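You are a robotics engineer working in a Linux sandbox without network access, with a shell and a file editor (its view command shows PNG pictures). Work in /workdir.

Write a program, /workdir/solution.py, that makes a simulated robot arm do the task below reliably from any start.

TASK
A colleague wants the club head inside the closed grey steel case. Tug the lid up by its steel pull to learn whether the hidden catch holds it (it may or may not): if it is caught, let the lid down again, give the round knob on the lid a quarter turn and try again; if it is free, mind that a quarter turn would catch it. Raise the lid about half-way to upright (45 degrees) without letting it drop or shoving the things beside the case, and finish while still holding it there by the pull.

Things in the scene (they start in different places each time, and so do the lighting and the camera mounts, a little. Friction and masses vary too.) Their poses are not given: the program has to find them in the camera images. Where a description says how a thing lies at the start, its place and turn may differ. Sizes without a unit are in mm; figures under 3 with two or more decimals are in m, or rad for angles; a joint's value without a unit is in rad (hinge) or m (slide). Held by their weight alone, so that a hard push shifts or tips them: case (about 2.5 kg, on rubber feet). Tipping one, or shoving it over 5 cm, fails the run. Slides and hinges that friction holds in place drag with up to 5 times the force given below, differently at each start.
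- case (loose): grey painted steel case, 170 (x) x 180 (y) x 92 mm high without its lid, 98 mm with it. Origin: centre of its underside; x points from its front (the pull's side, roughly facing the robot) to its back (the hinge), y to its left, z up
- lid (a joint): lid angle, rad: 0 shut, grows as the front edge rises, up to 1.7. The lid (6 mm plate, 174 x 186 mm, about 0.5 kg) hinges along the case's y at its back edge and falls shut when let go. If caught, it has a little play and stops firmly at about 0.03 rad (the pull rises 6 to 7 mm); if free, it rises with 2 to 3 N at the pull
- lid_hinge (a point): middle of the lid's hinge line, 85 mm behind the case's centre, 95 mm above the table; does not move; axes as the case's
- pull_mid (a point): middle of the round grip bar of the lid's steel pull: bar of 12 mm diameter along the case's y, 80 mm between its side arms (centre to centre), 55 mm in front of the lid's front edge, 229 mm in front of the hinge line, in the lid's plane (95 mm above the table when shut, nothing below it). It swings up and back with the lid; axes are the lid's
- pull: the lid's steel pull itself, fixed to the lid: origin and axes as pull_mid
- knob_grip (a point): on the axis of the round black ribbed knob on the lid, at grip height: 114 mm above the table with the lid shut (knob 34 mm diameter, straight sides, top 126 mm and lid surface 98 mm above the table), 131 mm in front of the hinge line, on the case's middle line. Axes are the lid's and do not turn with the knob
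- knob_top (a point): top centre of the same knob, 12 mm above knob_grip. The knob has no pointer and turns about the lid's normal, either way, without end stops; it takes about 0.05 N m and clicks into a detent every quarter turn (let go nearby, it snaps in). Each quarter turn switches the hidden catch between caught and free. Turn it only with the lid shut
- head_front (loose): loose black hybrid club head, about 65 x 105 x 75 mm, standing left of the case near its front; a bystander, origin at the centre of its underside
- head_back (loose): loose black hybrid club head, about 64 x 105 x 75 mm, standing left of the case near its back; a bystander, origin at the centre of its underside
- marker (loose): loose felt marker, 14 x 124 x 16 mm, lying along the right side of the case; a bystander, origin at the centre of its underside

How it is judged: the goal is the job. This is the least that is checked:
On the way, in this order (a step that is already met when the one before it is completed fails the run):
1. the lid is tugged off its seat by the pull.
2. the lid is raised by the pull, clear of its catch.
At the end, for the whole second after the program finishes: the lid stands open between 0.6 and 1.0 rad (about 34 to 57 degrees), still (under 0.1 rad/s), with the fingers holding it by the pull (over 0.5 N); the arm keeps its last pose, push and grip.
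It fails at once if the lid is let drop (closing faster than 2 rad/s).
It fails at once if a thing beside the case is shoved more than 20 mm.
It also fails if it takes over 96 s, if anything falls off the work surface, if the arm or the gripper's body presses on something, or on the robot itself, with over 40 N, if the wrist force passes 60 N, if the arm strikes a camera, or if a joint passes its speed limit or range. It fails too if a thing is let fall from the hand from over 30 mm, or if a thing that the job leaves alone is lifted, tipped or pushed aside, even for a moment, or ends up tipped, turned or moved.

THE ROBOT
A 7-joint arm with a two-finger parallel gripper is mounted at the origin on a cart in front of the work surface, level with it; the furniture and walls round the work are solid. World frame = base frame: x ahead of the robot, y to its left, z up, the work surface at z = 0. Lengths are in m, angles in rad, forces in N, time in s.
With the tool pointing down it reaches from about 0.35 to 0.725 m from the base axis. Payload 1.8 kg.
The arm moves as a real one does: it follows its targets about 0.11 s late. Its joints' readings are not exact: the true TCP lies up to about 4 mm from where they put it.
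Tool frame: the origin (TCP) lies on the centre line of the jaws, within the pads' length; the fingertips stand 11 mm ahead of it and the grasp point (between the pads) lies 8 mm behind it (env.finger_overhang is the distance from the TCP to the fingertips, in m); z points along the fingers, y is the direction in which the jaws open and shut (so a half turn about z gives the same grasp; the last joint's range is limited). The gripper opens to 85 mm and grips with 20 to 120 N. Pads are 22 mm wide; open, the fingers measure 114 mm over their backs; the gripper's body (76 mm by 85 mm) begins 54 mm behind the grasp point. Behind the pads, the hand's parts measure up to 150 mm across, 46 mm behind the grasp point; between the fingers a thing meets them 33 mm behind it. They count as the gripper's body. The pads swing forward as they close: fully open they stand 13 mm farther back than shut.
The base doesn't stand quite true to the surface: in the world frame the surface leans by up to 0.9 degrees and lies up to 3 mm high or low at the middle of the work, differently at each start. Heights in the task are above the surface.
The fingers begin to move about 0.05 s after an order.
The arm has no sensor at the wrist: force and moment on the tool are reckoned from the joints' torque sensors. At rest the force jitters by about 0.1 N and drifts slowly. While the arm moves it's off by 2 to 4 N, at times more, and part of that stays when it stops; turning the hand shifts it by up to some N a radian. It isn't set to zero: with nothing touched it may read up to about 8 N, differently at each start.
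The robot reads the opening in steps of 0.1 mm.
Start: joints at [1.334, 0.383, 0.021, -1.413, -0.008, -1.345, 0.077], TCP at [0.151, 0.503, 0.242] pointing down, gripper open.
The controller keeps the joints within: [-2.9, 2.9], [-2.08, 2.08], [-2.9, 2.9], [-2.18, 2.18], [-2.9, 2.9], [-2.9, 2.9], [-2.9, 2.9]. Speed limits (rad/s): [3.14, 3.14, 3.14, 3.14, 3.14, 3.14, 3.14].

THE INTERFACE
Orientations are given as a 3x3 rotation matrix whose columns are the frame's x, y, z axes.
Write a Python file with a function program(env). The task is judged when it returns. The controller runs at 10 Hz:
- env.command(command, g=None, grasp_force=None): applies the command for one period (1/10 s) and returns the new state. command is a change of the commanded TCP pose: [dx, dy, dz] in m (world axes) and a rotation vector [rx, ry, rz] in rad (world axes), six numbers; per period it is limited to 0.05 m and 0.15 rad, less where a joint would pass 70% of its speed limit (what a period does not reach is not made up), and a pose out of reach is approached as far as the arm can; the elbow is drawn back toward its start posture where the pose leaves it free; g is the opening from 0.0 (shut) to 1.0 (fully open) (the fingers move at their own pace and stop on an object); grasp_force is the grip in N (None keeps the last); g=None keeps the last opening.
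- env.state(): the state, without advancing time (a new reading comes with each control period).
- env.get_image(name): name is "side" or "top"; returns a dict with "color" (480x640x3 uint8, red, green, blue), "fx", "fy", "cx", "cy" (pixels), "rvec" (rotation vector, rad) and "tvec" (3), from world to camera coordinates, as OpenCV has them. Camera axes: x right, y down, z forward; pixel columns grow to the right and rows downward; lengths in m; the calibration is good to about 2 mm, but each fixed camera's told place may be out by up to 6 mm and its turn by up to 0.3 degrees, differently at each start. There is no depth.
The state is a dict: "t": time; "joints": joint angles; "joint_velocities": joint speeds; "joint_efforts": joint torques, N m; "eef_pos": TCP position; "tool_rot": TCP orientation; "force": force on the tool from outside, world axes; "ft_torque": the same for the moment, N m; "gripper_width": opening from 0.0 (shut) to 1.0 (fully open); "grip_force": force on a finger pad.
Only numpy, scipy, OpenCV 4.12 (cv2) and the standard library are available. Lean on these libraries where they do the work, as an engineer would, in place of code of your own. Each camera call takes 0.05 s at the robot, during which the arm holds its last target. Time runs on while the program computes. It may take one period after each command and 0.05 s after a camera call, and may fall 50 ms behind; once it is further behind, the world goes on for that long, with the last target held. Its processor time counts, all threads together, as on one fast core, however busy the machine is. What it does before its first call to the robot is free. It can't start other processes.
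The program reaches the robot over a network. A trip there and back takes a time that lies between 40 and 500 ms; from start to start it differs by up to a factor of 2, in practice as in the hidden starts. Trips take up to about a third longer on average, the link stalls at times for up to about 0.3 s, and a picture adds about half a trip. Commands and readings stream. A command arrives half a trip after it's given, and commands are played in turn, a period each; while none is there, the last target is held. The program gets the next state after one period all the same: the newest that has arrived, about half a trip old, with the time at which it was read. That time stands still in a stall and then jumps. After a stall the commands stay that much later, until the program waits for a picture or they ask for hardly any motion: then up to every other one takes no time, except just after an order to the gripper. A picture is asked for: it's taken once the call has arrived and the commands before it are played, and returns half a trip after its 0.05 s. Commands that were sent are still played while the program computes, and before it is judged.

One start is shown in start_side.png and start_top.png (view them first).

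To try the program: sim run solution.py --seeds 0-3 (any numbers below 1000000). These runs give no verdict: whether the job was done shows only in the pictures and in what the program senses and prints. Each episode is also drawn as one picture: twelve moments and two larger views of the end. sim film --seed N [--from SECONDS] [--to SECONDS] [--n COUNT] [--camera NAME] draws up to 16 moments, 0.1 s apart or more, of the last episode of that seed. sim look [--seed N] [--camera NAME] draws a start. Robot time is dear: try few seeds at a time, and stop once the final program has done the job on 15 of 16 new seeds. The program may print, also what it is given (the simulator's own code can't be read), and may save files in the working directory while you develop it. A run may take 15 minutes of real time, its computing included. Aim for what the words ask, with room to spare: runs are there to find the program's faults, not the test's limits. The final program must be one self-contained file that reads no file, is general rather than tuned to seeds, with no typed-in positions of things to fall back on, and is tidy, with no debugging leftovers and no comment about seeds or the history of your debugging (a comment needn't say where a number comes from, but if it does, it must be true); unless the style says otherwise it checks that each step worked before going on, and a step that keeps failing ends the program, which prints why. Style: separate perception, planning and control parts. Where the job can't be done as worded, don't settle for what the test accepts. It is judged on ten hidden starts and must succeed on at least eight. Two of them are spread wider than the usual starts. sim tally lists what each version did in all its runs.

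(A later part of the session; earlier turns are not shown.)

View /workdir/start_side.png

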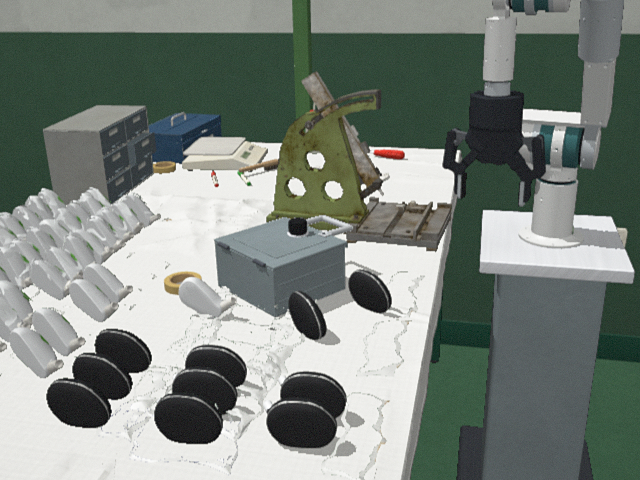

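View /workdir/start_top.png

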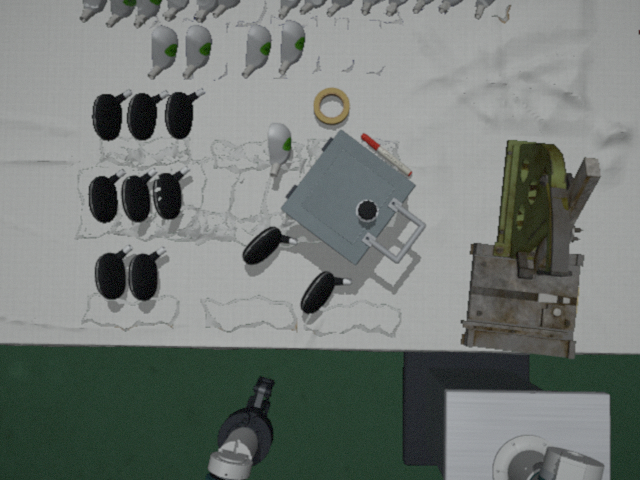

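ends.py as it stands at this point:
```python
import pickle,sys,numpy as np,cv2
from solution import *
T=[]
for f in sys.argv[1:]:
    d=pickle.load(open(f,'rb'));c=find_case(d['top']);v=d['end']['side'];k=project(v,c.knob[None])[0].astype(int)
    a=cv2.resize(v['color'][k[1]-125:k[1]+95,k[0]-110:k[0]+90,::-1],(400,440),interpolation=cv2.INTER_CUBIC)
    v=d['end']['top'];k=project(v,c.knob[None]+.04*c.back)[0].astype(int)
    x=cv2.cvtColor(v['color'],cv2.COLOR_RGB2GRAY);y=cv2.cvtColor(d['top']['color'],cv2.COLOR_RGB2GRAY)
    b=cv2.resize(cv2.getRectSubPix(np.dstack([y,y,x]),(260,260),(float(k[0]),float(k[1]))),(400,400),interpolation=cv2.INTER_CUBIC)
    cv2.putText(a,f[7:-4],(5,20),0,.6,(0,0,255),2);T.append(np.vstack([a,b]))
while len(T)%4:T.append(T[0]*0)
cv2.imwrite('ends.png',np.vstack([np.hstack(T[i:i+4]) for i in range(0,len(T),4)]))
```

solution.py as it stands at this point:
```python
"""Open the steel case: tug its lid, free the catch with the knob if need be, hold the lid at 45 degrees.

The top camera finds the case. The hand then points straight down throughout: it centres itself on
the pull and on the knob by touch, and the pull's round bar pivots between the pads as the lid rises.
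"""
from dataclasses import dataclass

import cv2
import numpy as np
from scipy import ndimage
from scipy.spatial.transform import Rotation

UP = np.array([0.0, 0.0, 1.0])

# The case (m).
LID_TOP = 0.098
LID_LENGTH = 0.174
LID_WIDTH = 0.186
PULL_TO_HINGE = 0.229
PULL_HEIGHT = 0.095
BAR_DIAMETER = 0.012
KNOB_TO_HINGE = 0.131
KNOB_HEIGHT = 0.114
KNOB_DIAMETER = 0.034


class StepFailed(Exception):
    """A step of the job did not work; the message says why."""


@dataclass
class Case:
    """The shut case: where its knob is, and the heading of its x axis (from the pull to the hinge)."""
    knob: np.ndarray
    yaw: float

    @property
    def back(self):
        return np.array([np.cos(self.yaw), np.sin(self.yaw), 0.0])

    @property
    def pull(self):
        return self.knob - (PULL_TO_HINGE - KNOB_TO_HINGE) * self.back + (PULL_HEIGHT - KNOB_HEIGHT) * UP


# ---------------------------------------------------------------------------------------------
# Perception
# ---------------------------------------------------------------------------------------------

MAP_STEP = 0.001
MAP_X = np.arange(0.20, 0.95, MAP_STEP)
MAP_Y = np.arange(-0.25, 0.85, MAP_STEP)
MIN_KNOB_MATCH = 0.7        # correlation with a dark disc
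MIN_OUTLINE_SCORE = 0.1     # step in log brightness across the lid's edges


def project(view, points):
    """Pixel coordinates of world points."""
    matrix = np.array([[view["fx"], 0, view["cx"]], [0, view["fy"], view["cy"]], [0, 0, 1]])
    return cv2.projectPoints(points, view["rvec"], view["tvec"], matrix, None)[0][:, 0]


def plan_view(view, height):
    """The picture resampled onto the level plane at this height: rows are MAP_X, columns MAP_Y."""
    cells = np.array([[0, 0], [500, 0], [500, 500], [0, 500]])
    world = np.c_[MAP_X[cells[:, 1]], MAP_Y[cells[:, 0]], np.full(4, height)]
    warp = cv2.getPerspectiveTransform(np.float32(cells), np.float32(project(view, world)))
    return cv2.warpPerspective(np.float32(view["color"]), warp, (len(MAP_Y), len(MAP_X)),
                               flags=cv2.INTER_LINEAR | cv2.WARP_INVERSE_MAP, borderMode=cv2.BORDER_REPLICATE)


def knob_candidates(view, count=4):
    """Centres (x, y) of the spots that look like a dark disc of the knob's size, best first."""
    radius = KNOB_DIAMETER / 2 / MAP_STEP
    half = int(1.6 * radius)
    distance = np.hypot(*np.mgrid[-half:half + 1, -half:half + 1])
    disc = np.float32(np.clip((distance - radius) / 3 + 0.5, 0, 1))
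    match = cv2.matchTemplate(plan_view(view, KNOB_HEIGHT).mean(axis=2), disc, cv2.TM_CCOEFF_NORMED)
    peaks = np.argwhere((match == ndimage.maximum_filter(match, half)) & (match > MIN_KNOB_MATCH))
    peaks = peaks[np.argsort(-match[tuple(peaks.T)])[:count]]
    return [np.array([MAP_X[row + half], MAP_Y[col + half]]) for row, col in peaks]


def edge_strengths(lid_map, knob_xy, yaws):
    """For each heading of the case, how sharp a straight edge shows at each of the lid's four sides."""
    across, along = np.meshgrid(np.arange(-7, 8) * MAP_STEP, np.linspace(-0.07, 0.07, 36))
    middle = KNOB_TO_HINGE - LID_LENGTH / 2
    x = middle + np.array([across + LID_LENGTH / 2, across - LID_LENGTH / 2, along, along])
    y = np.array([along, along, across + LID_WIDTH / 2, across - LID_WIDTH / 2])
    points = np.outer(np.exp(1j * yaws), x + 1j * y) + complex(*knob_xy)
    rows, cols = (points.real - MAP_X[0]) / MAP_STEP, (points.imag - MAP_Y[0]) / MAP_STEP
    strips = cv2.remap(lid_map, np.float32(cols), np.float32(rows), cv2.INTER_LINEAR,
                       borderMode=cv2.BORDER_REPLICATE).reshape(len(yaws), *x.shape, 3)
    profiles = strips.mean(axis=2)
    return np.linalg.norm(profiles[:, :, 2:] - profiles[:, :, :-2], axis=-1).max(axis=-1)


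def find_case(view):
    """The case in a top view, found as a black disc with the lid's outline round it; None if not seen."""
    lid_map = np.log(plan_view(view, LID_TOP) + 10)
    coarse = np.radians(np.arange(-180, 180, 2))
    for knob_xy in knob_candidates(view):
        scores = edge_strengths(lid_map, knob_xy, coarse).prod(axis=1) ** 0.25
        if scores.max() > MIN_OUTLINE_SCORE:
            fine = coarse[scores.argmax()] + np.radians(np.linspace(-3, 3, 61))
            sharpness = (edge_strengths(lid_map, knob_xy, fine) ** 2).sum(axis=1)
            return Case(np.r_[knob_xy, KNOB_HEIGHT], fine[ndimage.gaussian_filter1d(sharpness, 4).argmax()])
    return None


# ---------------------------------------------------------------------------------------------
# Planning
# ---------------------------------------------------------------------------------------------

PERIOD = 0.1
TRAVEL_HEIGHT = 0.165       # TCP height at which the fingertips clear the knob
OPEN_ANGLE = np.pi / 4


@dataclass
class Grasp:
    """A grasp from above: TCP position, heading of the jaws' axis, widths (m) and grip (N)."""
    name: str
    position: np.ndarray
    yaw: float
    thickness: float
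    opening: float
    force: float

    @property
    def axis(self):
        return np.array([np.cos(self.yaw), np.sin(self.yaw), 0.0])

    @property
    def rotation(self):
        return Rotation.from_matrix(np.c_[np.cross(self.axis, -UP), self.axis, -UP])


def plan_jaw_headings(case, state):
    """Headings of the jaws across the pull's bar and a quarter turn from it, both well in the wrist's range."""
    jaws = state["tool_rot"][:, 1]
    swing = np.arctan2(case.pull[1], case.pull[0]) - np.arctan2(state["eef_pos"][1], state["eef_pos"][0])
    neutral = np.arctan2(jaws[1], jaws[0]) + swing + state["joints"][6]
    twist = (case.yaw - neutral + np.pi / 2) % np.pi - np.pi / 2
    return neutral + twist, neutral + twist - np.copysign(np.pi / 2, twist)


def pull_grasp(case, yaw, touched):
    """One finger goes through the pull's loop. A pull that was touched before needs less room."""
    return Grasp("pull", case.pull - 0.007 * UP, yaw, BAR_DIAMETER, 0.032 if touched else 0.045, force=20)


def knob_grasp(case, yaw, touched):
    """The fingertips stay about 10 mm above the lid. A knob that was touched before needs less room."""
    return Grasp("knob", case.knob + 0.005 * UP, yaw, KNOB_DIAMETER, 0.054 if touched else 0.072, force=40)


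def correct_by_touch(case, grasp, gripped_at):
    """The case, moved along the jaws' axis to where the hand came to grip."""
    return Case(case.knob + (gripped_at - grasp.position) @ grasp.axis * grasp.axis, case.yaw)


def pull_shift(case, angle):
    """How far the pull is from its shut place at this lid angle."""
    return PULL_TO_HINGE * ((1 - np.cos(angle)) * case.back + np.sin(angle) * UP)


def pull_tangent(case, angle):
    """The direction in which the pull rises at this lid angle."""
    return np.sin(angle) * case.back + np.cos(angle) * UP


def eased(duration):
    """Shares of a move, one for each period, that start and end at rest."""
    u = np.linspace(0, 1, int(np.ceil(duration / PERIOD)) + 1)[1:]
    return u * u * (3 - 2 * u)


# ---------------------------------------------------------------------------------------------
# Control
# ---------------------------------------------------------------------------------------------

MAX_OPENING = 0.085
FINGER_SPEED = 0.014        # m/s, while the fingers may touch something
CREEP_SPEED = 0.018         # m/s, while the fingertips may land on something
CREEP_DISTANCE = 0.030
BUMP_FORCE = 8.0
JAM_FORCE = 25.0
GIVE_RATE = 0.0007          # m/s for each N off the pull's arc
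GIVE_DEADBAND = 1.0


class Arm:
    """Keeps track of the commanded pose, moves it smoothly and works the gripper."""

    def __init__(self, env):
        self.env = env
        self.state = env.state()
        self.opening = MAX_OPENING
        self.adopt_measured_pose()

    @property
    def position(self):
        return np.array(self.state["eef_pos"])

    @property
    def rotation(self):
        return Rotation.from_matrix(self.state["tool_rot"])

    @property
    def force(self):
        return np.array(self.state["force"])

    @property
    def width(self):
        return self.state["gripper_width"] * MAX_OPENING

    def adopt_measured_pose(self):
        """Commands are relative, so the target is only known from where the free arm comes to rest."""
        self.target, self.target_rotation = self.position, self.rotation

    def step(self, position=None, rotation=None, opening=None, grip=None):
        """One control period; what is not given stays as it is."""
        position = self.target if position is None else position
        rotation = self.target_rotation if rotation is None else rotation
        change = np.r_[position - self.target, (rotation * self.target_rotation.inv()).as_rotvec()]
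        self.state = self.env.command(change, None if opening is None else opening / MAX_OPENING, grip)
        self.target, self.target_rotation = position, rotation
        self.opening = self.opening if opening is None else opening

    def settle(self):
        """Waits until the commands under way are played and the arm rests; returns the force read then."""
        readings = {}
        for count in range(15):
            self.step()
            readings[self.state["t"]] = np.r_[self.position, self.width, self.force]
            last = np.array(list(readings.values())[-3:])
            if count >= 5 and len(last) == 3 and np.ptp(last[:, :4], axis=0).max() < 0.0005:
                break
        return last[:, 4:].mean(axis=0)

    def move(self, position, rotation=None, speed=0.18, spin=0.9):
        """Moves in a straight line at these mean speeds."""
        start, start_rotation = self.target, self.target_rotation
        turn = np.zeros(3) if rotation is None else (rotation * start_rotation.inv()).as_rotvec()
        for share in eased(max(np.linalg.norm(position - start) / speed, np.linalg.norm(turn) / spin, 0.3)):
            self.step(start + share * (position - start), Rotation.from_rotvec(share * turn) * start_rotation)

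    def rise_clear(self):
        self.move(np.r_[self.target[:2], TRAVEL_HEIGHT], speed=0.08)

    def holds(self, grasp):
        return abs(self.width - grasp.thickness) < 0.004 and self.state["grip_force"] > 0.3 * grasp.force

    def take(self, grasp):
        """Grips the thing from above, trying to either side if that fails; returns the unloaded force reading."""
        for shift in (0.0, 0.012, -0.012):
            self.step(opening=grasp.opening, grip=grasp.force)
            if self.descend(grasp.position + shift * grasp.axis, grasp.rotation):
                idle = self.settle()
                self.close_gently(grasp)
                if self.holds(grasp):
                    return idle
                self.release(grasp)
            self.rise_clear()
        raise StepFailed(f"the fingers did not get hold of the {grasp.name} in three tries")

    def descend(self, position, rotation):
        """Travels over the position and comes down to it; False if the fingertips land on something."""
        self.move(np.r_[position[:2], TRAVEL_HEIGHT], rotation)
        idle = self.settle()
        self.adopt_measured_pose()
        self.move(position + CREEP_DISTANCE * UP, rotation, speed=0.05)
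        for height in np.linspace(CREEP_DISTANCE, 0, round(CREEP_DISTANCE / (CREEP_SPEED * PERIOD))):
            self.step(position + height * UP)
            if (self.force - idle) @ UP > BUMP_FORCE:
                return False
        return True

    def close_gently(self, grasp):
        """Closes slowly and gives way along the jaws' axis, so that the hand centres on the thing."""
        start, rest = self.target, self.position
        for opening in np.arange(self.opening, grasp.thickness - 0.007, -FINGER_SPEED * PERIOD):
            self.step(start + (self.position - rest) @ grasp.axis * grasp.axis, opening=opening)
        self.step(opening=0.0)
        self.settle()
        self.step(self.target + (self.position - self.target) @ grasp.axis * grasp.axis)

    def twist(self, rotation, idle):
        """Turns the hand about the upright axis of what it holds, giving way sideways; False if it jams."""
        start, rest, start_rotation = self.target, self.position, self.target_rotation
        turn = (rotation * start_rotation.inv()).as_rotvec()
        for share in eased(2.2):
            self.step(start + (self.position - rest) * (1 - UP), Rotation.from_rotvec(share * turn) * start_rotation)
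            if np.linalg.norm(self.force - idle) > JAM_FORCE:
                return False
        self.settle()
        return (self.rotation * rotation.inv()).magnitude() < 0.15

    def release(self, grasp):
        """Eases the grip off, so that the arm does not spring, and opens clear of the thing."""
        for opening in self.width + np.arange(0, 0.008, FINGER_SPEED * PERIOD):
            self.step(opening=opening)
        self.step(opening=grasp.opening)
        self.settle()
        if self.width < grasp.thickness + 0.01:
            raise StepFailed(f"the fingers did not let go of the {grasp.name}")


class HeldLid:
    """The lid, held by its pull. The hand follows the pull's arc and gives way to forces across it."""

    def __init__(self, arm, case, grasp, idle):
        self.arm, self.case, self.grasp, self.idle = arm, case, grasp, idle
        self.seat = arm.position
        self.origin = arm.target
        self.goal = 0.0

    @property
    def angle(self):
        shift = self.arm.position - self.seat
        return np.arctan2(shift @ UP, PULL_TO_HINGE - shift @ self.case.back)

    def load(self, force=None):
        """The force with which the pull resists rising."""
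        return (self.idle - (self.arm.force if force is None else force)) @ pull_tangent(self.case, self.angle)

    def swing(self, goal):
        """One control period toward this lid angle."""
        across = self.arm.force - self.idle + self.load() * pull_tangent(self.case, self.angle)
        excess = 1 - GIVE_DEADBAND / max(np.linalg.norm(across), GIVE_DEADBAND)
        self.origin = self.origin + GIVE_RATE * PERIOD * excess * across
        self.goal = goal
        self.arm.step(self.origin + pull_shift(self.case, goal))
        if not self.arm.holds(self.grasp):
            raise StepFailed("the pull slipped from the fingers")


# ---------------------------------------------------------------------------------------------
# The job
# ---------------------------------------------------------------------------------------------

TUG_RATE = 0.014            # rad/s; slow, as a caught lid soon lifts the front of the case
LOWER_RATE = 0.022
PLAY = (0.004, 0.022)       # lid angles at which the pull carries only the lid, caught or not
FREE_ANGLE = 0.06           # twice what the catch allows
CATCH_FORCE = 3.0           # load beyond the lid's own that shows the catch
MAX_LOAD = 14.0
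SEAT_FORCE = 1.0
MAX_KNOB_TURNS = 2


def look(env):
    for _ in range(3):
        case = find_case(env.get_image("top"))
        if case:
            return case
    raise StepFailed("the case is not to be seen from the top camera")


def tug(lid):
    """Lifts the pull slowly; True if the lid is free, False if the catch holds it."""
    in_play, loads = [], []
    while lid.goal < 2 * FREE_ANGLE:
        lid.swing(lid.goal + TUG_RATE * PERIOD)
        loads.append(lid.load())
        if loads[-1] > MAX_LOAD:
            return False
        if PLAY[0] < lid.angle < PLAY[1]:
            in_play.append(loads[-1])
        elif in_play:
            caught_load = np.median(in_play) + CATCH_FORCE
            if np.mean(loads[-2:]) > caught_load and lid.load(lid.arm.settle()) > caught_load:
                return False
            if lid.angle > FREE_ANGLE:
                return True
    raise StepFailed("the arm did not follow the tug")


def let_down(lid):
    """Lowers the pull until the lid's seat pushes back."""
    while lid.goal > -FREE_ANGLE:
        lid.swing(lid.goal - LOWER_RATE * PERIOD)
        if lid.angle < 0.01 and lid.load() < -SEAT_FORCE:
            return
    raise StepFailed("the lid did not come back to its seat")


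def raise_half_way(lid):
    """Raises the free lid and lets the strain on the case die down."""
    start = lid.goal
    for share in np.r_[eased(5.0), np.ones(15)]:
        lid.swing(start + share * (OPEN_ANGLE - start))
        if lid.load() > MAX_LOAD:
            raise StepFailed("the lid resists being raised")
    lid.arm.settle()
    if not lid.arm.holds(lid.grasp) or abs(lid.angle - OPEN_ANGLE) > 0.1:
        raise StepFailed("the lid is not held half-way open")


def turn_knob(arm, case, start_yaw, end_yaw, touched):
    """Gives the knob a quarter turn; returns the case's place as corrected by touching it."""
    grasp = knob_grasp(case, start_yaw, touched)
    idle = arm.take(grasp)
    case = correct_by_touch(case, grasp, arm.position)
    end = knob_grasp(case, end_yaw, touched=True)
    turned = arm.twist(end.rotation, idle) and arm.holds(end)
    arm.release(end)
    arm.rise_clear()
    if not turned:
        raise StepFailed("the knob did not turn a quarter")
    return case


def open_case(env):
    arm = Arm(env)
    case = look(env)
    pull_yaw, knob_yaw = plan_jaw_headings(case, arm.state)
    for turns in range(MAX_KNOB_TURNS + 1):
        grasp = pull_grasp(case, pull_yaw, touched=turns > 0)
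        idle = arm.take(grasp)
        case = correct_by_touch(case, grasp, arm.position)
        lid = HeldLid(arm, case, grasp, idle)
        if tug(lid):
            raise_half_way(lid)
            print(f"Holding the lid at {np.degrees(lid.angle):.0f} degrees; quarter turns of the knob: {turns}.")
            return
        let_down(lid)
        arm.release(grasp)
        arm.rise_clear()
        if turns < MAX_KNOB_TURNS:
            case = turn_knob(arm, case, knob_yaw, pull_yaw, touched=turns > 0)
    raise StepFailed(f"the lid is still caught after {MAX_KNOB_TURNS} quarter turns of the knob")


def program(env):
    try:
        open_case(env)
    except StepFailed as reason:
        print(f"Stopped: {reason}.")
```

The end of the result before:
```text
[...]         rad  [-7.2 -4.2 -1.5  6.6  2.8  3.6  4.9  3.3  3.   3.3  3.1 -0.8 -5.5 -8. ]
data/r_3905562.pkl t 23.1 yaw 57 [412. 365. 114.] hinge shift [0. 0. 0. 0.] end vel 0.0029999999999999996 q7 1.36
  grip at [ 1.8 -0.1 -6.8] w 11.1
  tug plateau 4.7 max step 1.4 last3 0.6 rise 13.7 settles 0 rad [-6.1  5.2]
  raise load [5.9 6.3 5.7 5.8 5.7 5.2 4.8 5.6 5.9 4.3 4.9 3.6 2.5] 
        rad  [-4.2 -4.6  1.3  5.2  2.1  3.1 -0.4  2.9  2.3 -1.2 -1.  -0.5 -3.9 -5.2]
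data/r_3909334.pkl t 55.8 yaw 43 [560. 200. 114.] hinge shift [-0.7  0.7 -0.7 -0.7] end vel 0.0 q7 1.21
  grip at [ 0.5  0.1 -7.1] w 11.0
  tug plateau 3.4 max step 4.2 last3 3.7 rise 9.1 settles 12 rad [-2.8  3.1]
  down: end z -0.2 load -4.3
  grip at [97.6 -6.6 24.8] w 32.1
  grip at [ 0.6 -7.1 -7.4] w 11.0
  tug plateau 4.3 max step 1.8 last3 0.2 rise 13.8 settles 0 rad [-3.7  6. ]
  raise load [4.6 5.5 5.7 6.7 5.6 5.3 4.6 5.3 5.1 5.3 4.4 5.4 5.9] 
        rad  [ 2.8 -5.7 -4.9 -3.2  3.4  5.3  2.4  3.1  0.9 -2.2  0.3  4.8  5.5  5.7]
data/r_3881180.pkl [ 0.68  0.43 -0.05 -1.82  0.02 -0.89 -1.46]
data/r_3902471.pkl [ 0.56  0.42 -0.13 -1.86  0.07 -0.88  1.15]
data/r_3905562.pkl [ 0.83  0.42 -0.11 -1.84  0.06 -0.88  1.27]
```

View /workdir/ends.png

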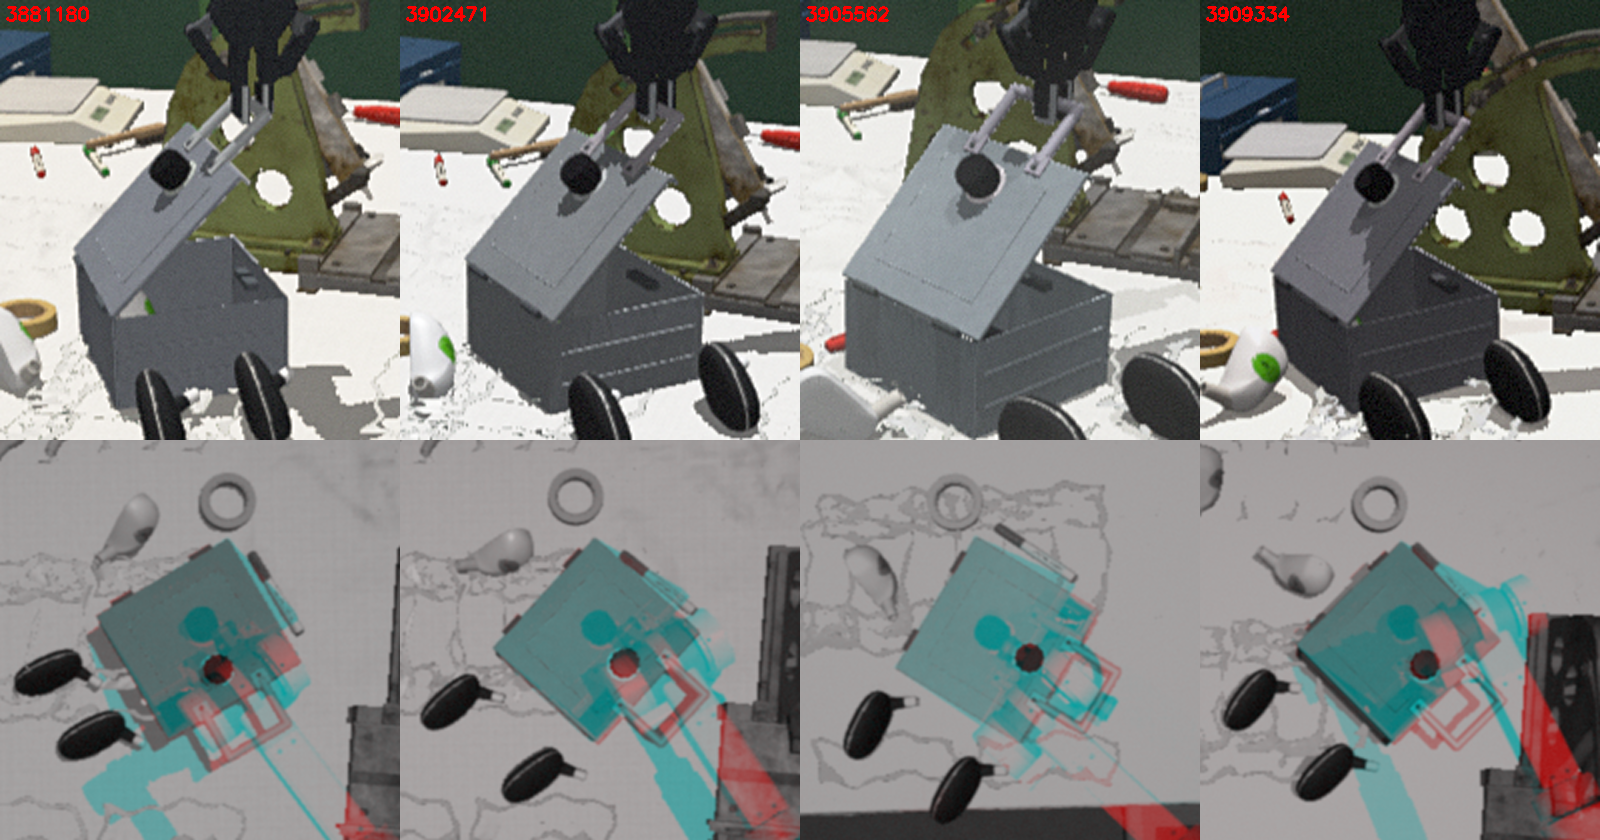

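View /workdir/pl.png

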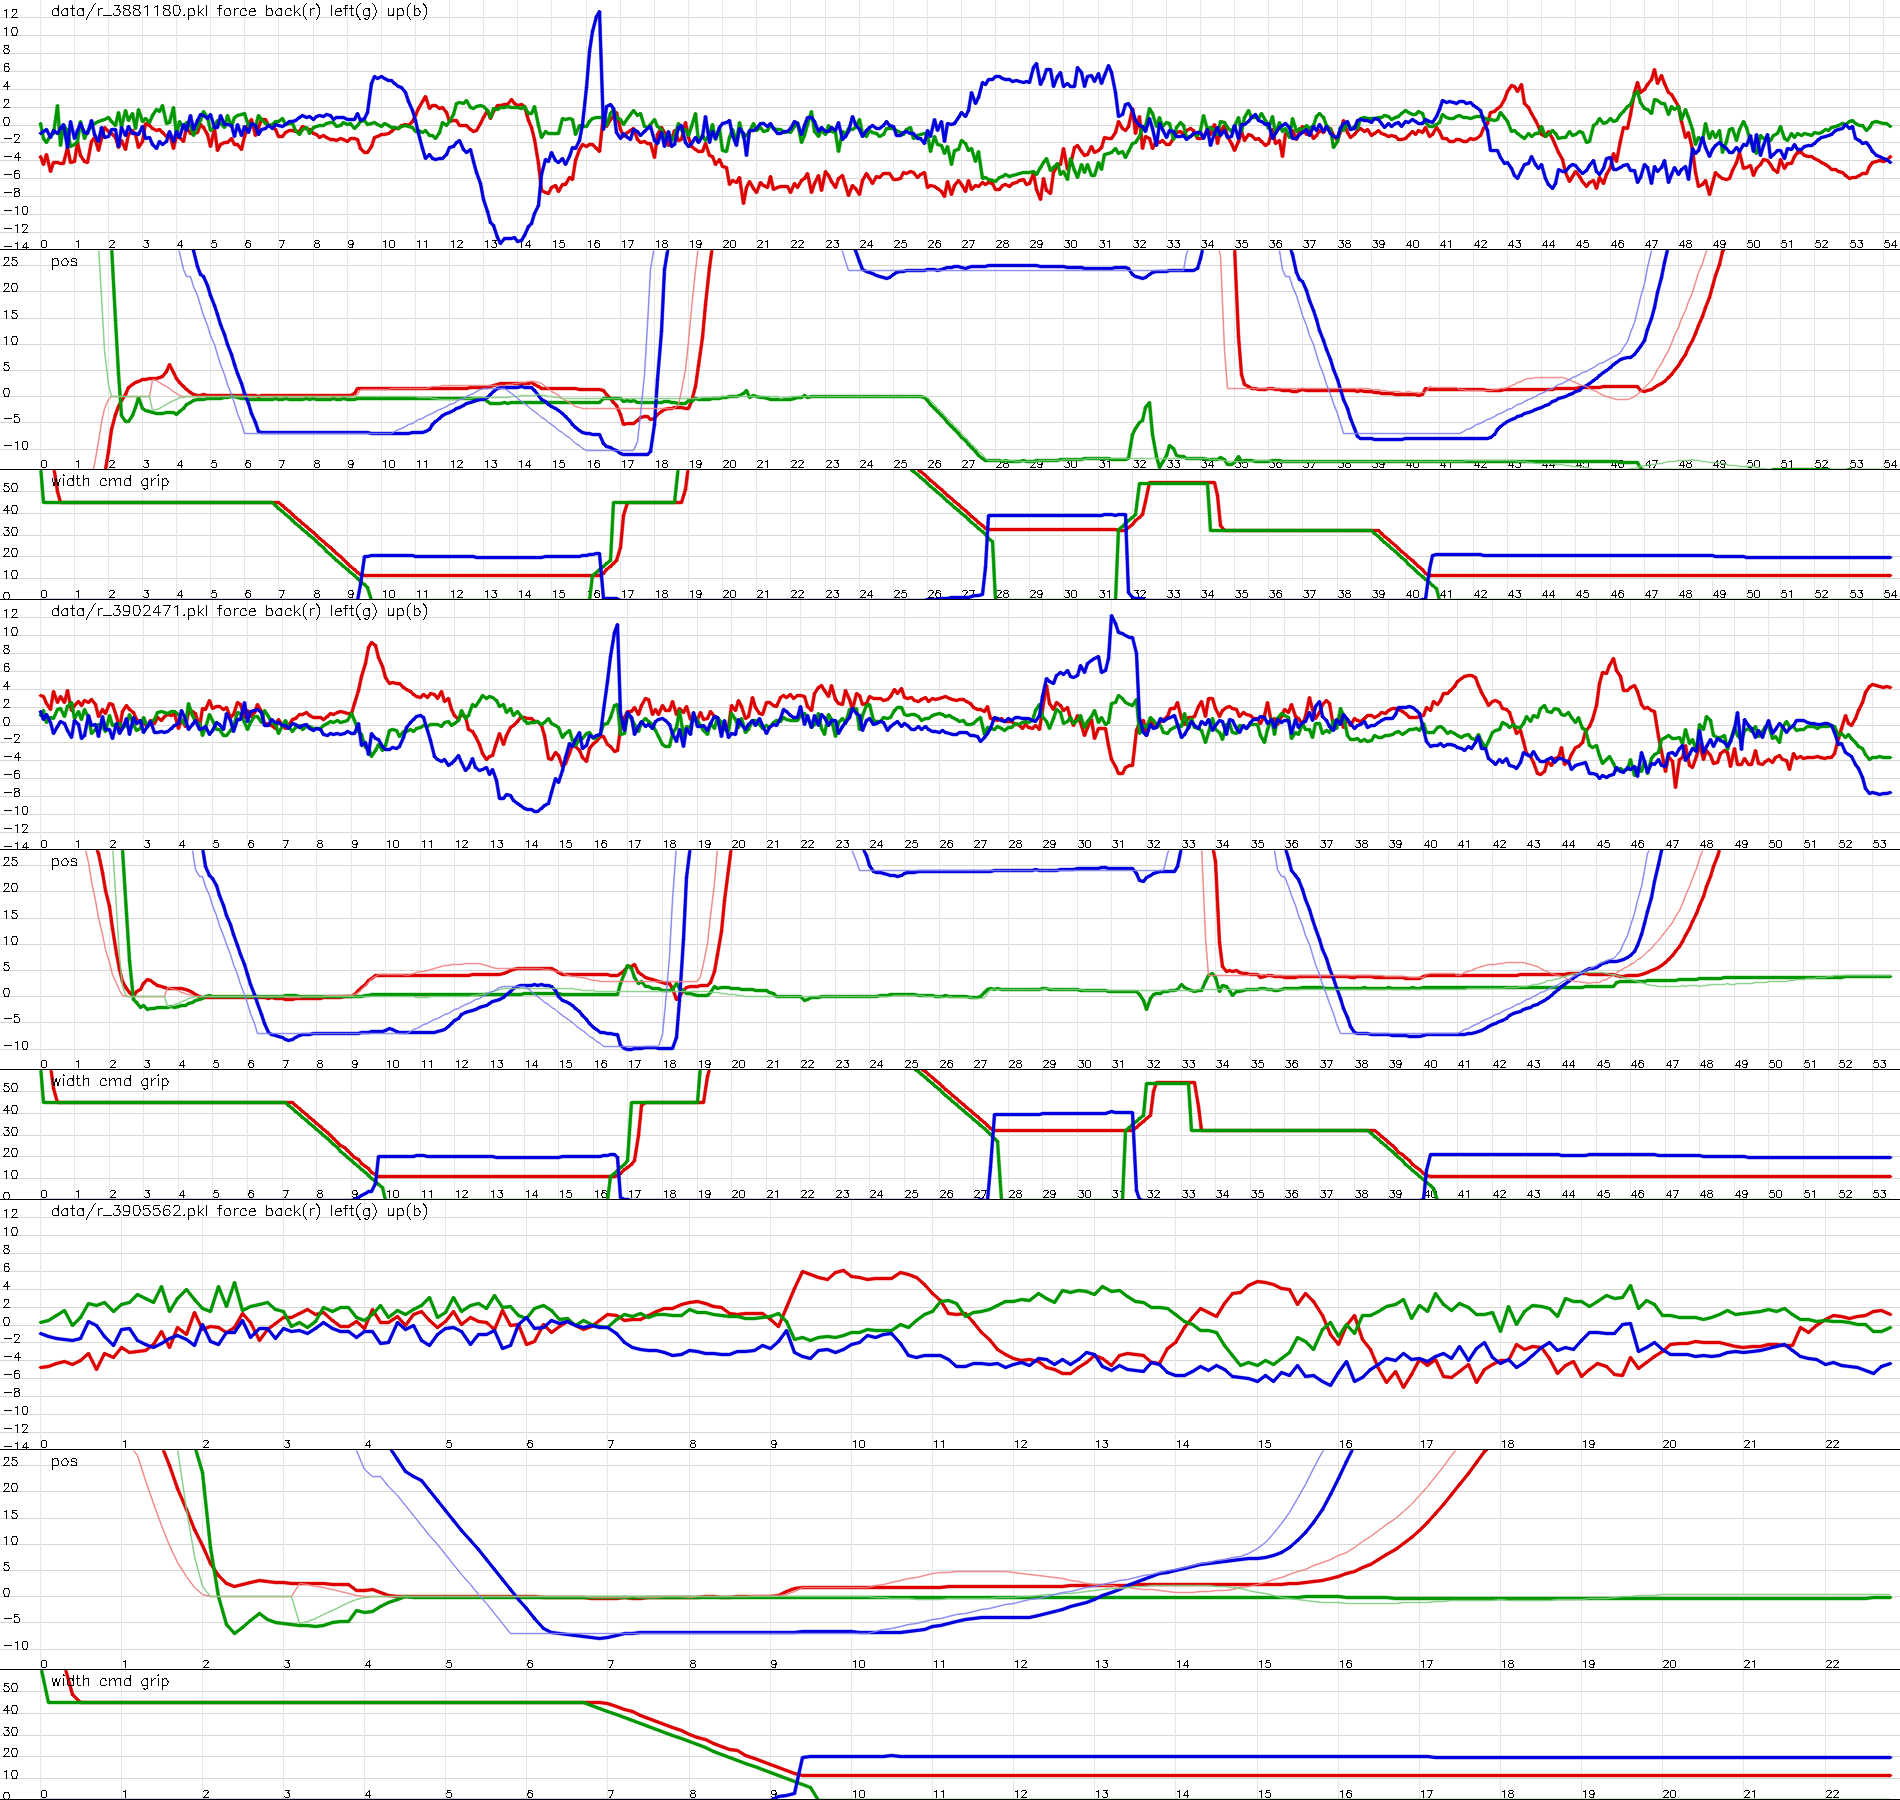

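```bash
cd /workdir; python3 - <<'E'
s=open('solution.py').read()
s=s.replace('''    def swing(self, goal):
        """One control period toward this lid angle."""
        across = self.arm.force - self.idle + self.load() * pull_tangent(self.case, self.angle)
        excess = 1 - GIVE_DEADBAND / max(np.linalg.norm(across), GIVE_DEADBAND)
        self.origin = self.origin + GIVE_RATE * PERIOD * excess * across
        self.goal = goal
''','''    def give_way(self):
        """Shifts the arc by one period's worth toward the force across it, so as not to drag the case."""
        across = self.arm.force - self.idle + self.load() * pull_tangent(self.case, self.angle)
        excess = 1 - GIVE_DEADBAND / max(np.linalg.norm(across), GIVE_DEADBAND)
        self.origin = self.origin + GIVE_RATE * PERIOD * excess * across

    def swing(self, goal):
        """One control period toward this lid angle."""
        self.goal = goal
''')
s=s.replace('''"""The lid, held by its pull. The hand follows the pull's arc and gives way to forces across it."""''','''"""The lid, held by its pull; the hand follows the pull's arc about the hinge."""''')
s=s.replace('''        lid.swing(lid.goal - LOWER''','''        lid.give_way()
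        lid.swing(lid.goal - LOWER''')
s=s.replace('''        lid.swing(start + share''','''        lid.give_way()
        lid.swing(start + share''')
s=s.replace('GIVE_RATE = 0.0007 ','GIVE_RATE = 0.0005 ')
s=s.replace('"""Lifts the pull slowly; True','"""Lifts the pull slowly, without giving way; True')
open('solution.py','w').write(s)
E
rm data/r_*; cat solution.py dev_tail.py > dev.py; sim run dev.py --seeds 3,5,6,7,8,9 | grep -v drawn; python3 st.py data/r_*; python3 ends.py data/r_*
```

View /workdir/ends.png

```text
seed 3: ran (56.49 s)
  peaks (forces smoothed over 0.04 s; joint_speed as a share of its limit): {'wrist_N': 13.85, 'joint_speed': 0.38}
  printed:
    Holding the lid at 45 degrees; quarter turns of the knob: 1.
    key 3902471 Case(knob=array([0.484, 0.24 , 0.114]), yaw=np.float64(0.8220500776893293))
seed 5: ran (58.35 s)
  peaks (forces smoothed over 0.04 s; joint_speed as a share of its limit): {'wrist_N': 16.15, 'joint_speed': 0.4}
  printed:
    Holding the lid at 45 degrees; quarter turns of the knob: 1.
    key 3909334 Case(knob=array([0.56 , 0.2  , 0.114]), yaw=np.float64(0.7557275661135446))
seed 6: ran (26.42 s)
  peaks (forces smoothed over 0.04 s; joint_speed as a share of its limit): {'wrist_N': 10.42, 'joint_speed': 0.28}
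  printed:
    Holding the lid at 45 degrees; quarter turns of the knob: 0.
    key 3646494 Case(knob=array([0.537, 0.231, 0.114]), yaw=np.float64(0.18849555921538758))
seed 7: ran (56.88 s)
  peaks (forces smoothed over 0.04 s; joint_speed as a share of its limit): {'wrist_N': 14.67, 'joint_speed': 0.39}
  printed:
    Holding the lid at 45 degrees; quarter turns of the knob: 1.
    key 3665108 Case(knob=array([0.496, 0.213, 0.114]), yaw=np.float64(0.6265732014659643))
seed 8: ran (56.74 s)
  peaks (forces smoothed over 0.04 s; joint_speed as a share of its limit): {'wrist_N': 12.3, 'joint_speed': 0.36}
  printed:
    Holding the lid at 45 degrees; quarter turns of the knob: 1.
    key 3863982 Case(knob=array([0.489, 0.275, 0.114]), yaw=np.float64(-0.03839724354387525))
seed 9: ran (56.23 s)
  peaks (forces smoothed over 0.04 s; joint_speed as a share of its limit): {'wrist_N': 14.8, 'joint_speed': 0.4}
  printed:
    Holding the lid at 45 degrees; quarter turns of the knob: 1.
    key 3975969 Case(knob=array([0.554, 0.29 , 0.114]), yaw=np.float64(0.5829399701661061))
6 run
data/r_3646494.pkl t 24.4 yaw 11 [537. 231. 114.] hinge shift [0. 0. 0. 0.] end vel 0.0 q7 1.28
  grip at [ 1.2 -0.5 -6.6] w 11.1
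  tug plateau 2.2 max step 2.1 last3 1.4 rise 14.0 settles 0 rad [-7.9 -1.6]
  raise load [3.7 4.4 4.9 5.6 4.9 3.3 4.3 2.6 3.2 3.3 3.  3.4 4.1] 
        rad  [-6.2 -5.4 -0.1  5.4  4.9  3.2 -1.7 -1.3  1.6  5.3  5.7 -3.3 -8.3 -8.4]
data/r_3665108.pkl t 54.7 yaw 36 [496. 213. 114.] hinge shift [-1.4 -0.2 -1.4 -0.2] end vel 0.0 q7 1.41
  grip at [-0.5  0.1 -7.1] w 11.0
  tug plateau 4.7 max step 9.3 last3 9.0 rise 8.6 settles 7 rad [-3.6  2.5]
  down: end z -0.0 load -1.2
  grip at [97.2 -2.3 24.2] w 32.3
  grip at [-1.1 -2.2 -7.1] w 11.0
  tug plateau 5.0 max step 1.9 last3 1.4 rise 14.0 settles 0 rad [-10.3  -5.1]
  raise load [6.8 7.1 5.4 4.6 5.7 5.  4.3 4.2 3.5 2.  4.2 2.5 4.2] 
        rad  [-8.5 -8.2 -4.2  4.4  5.8  5.6  2.7  2.4  1.7  4.1  3.8  4.2  4.4  4.7]
data/r_3863982.pkl t 54.6 yaw -2 [489. 275. 114.] hinge shift [-3.  -0.1 -2.  -0.1] end vel 0.0 q7 0.92
  grip at [ 2.8 -1.1 -6.3] w 11.0
  tug plateau 2.9 max step 8.3 last3 6.7 rise 7.2 settles 6 rad [-7.2  0. ]
  down: end z -0.0 load -3.0
  grip at [101.3   3.4  24.9] w 32.2
  grip at [ 1.   3.5 -8. ] w 11.1
  tug plateau 5.1 max step 1.4 last3 1.2 rise 13.8 settles 0 rad [-4.9  1.4]
  raise load [6.3 5.6 6.8 6.1 5.1 6.4 5.  4.1 5.5 5.9 2.3 6.  4. ] 
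        rad  [-4.1 -4.9 -2.4  2.6  1.6  3.2  0.9  3.   2.6  1.7  2.5  2.   2.5  3. ]
data/r_3902471.pkl t 54.3 yaw 47 [484. 240. 114.] hinge shift [-0.7 -0.7 -0.7  0.7] end vel 0.0 q7 1.28
  grip at [ 4.   0.4 -6.9] w 11.0
  tug plateau 4.6 max step 7.1 last3 7.0 rise 6.4 settles 6 rad [-9. -3.]
  down: end z 0.0 load -1.7
  grip at [102.2   1.4  24.2] w 32.2
  grip at [ 3.7  1.6 -7.1] w 11.0
  tug plateau 3.8 max step 1.7 last3 1.2 rise 14.0 settles 0 rad [-7.8 -1.5]
  raise load [5.1 4.2 4.5 4.2 4.5 2.1 4.  3.9 5.5 3.5 2.5 3.3 2.2] 
        rad  [-6.4 -6.4 -0.7  4.6  3.9  3.   1.3  2.5  4.9  3.2  2.6  3.2  3.1  4. ]
data/r_3909334.pkl t 55.9 yaw 43 [560. 200. 114.] hinge shift [ 0.   0.  -0.7 -0.7] end vel 0.0 q7 1.21
  grip at [ 0.5  0.1 -7.1] w 11.0
  tug plateau 3.2 max step 6.7 last3 4.6 rise 7.8 settles 7 rad [-5.8 -1.3]
  down: end z -0.0 load -1.5
  grip at [97.7 -6.7 24.8] w 32.1
  grip at [-0.4 -6.5 -7.4] w 11.0
  tug plateau 4.1 max step 1.6 last3 -0.2 rise 13.8 settles 0 rad [-2.5  1.4]
  raise load [4.  4.7 5.2 5.9 4.8 4.5 3.9 4.4 4.6 4.7 3.5 4.4 4.9] 
        rad  [-2.6 -0.8  1.1  1.7  4.3  4.   0.1  3.8  2.8  3.   3.3  3.9 -1.9 -2. ]
data/r_3975969.pkl t 54.2 yaw 33 [554. 290. 114.] hinge shift [0. 0. 0. 0.] end vel 0.002 q7 1.55
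  grip at [-4.9  0.1 -7.1] w 11.1
  tug plateau 2.7 max step 10.0 last3 9.8 rise 7.3 settles 7 rad [-4.4  4.1]
  down: end z 0.1 load -1.1
  grip at [93.  -1.7 24.3] w 32.2
  grip at [-5.  -2.2 -7.4] w 11.0
  tug plateau 3.0 max step 2.8 last3 0.1 rise 14.0 settles 0 rad [-7.7 -2.5]
  raise load [3.1 3.  3.2 3.1 3.8 4.6 3.7 4.  4.2 1.8 3.1 3.6 2.8] 
        rad  [ -7.3  -2.9  -2.1   4.3   4.1  -1.6  -3.1   0.6   3.8   3.3   3.5  -4.3 -11.4 -10.7]
```

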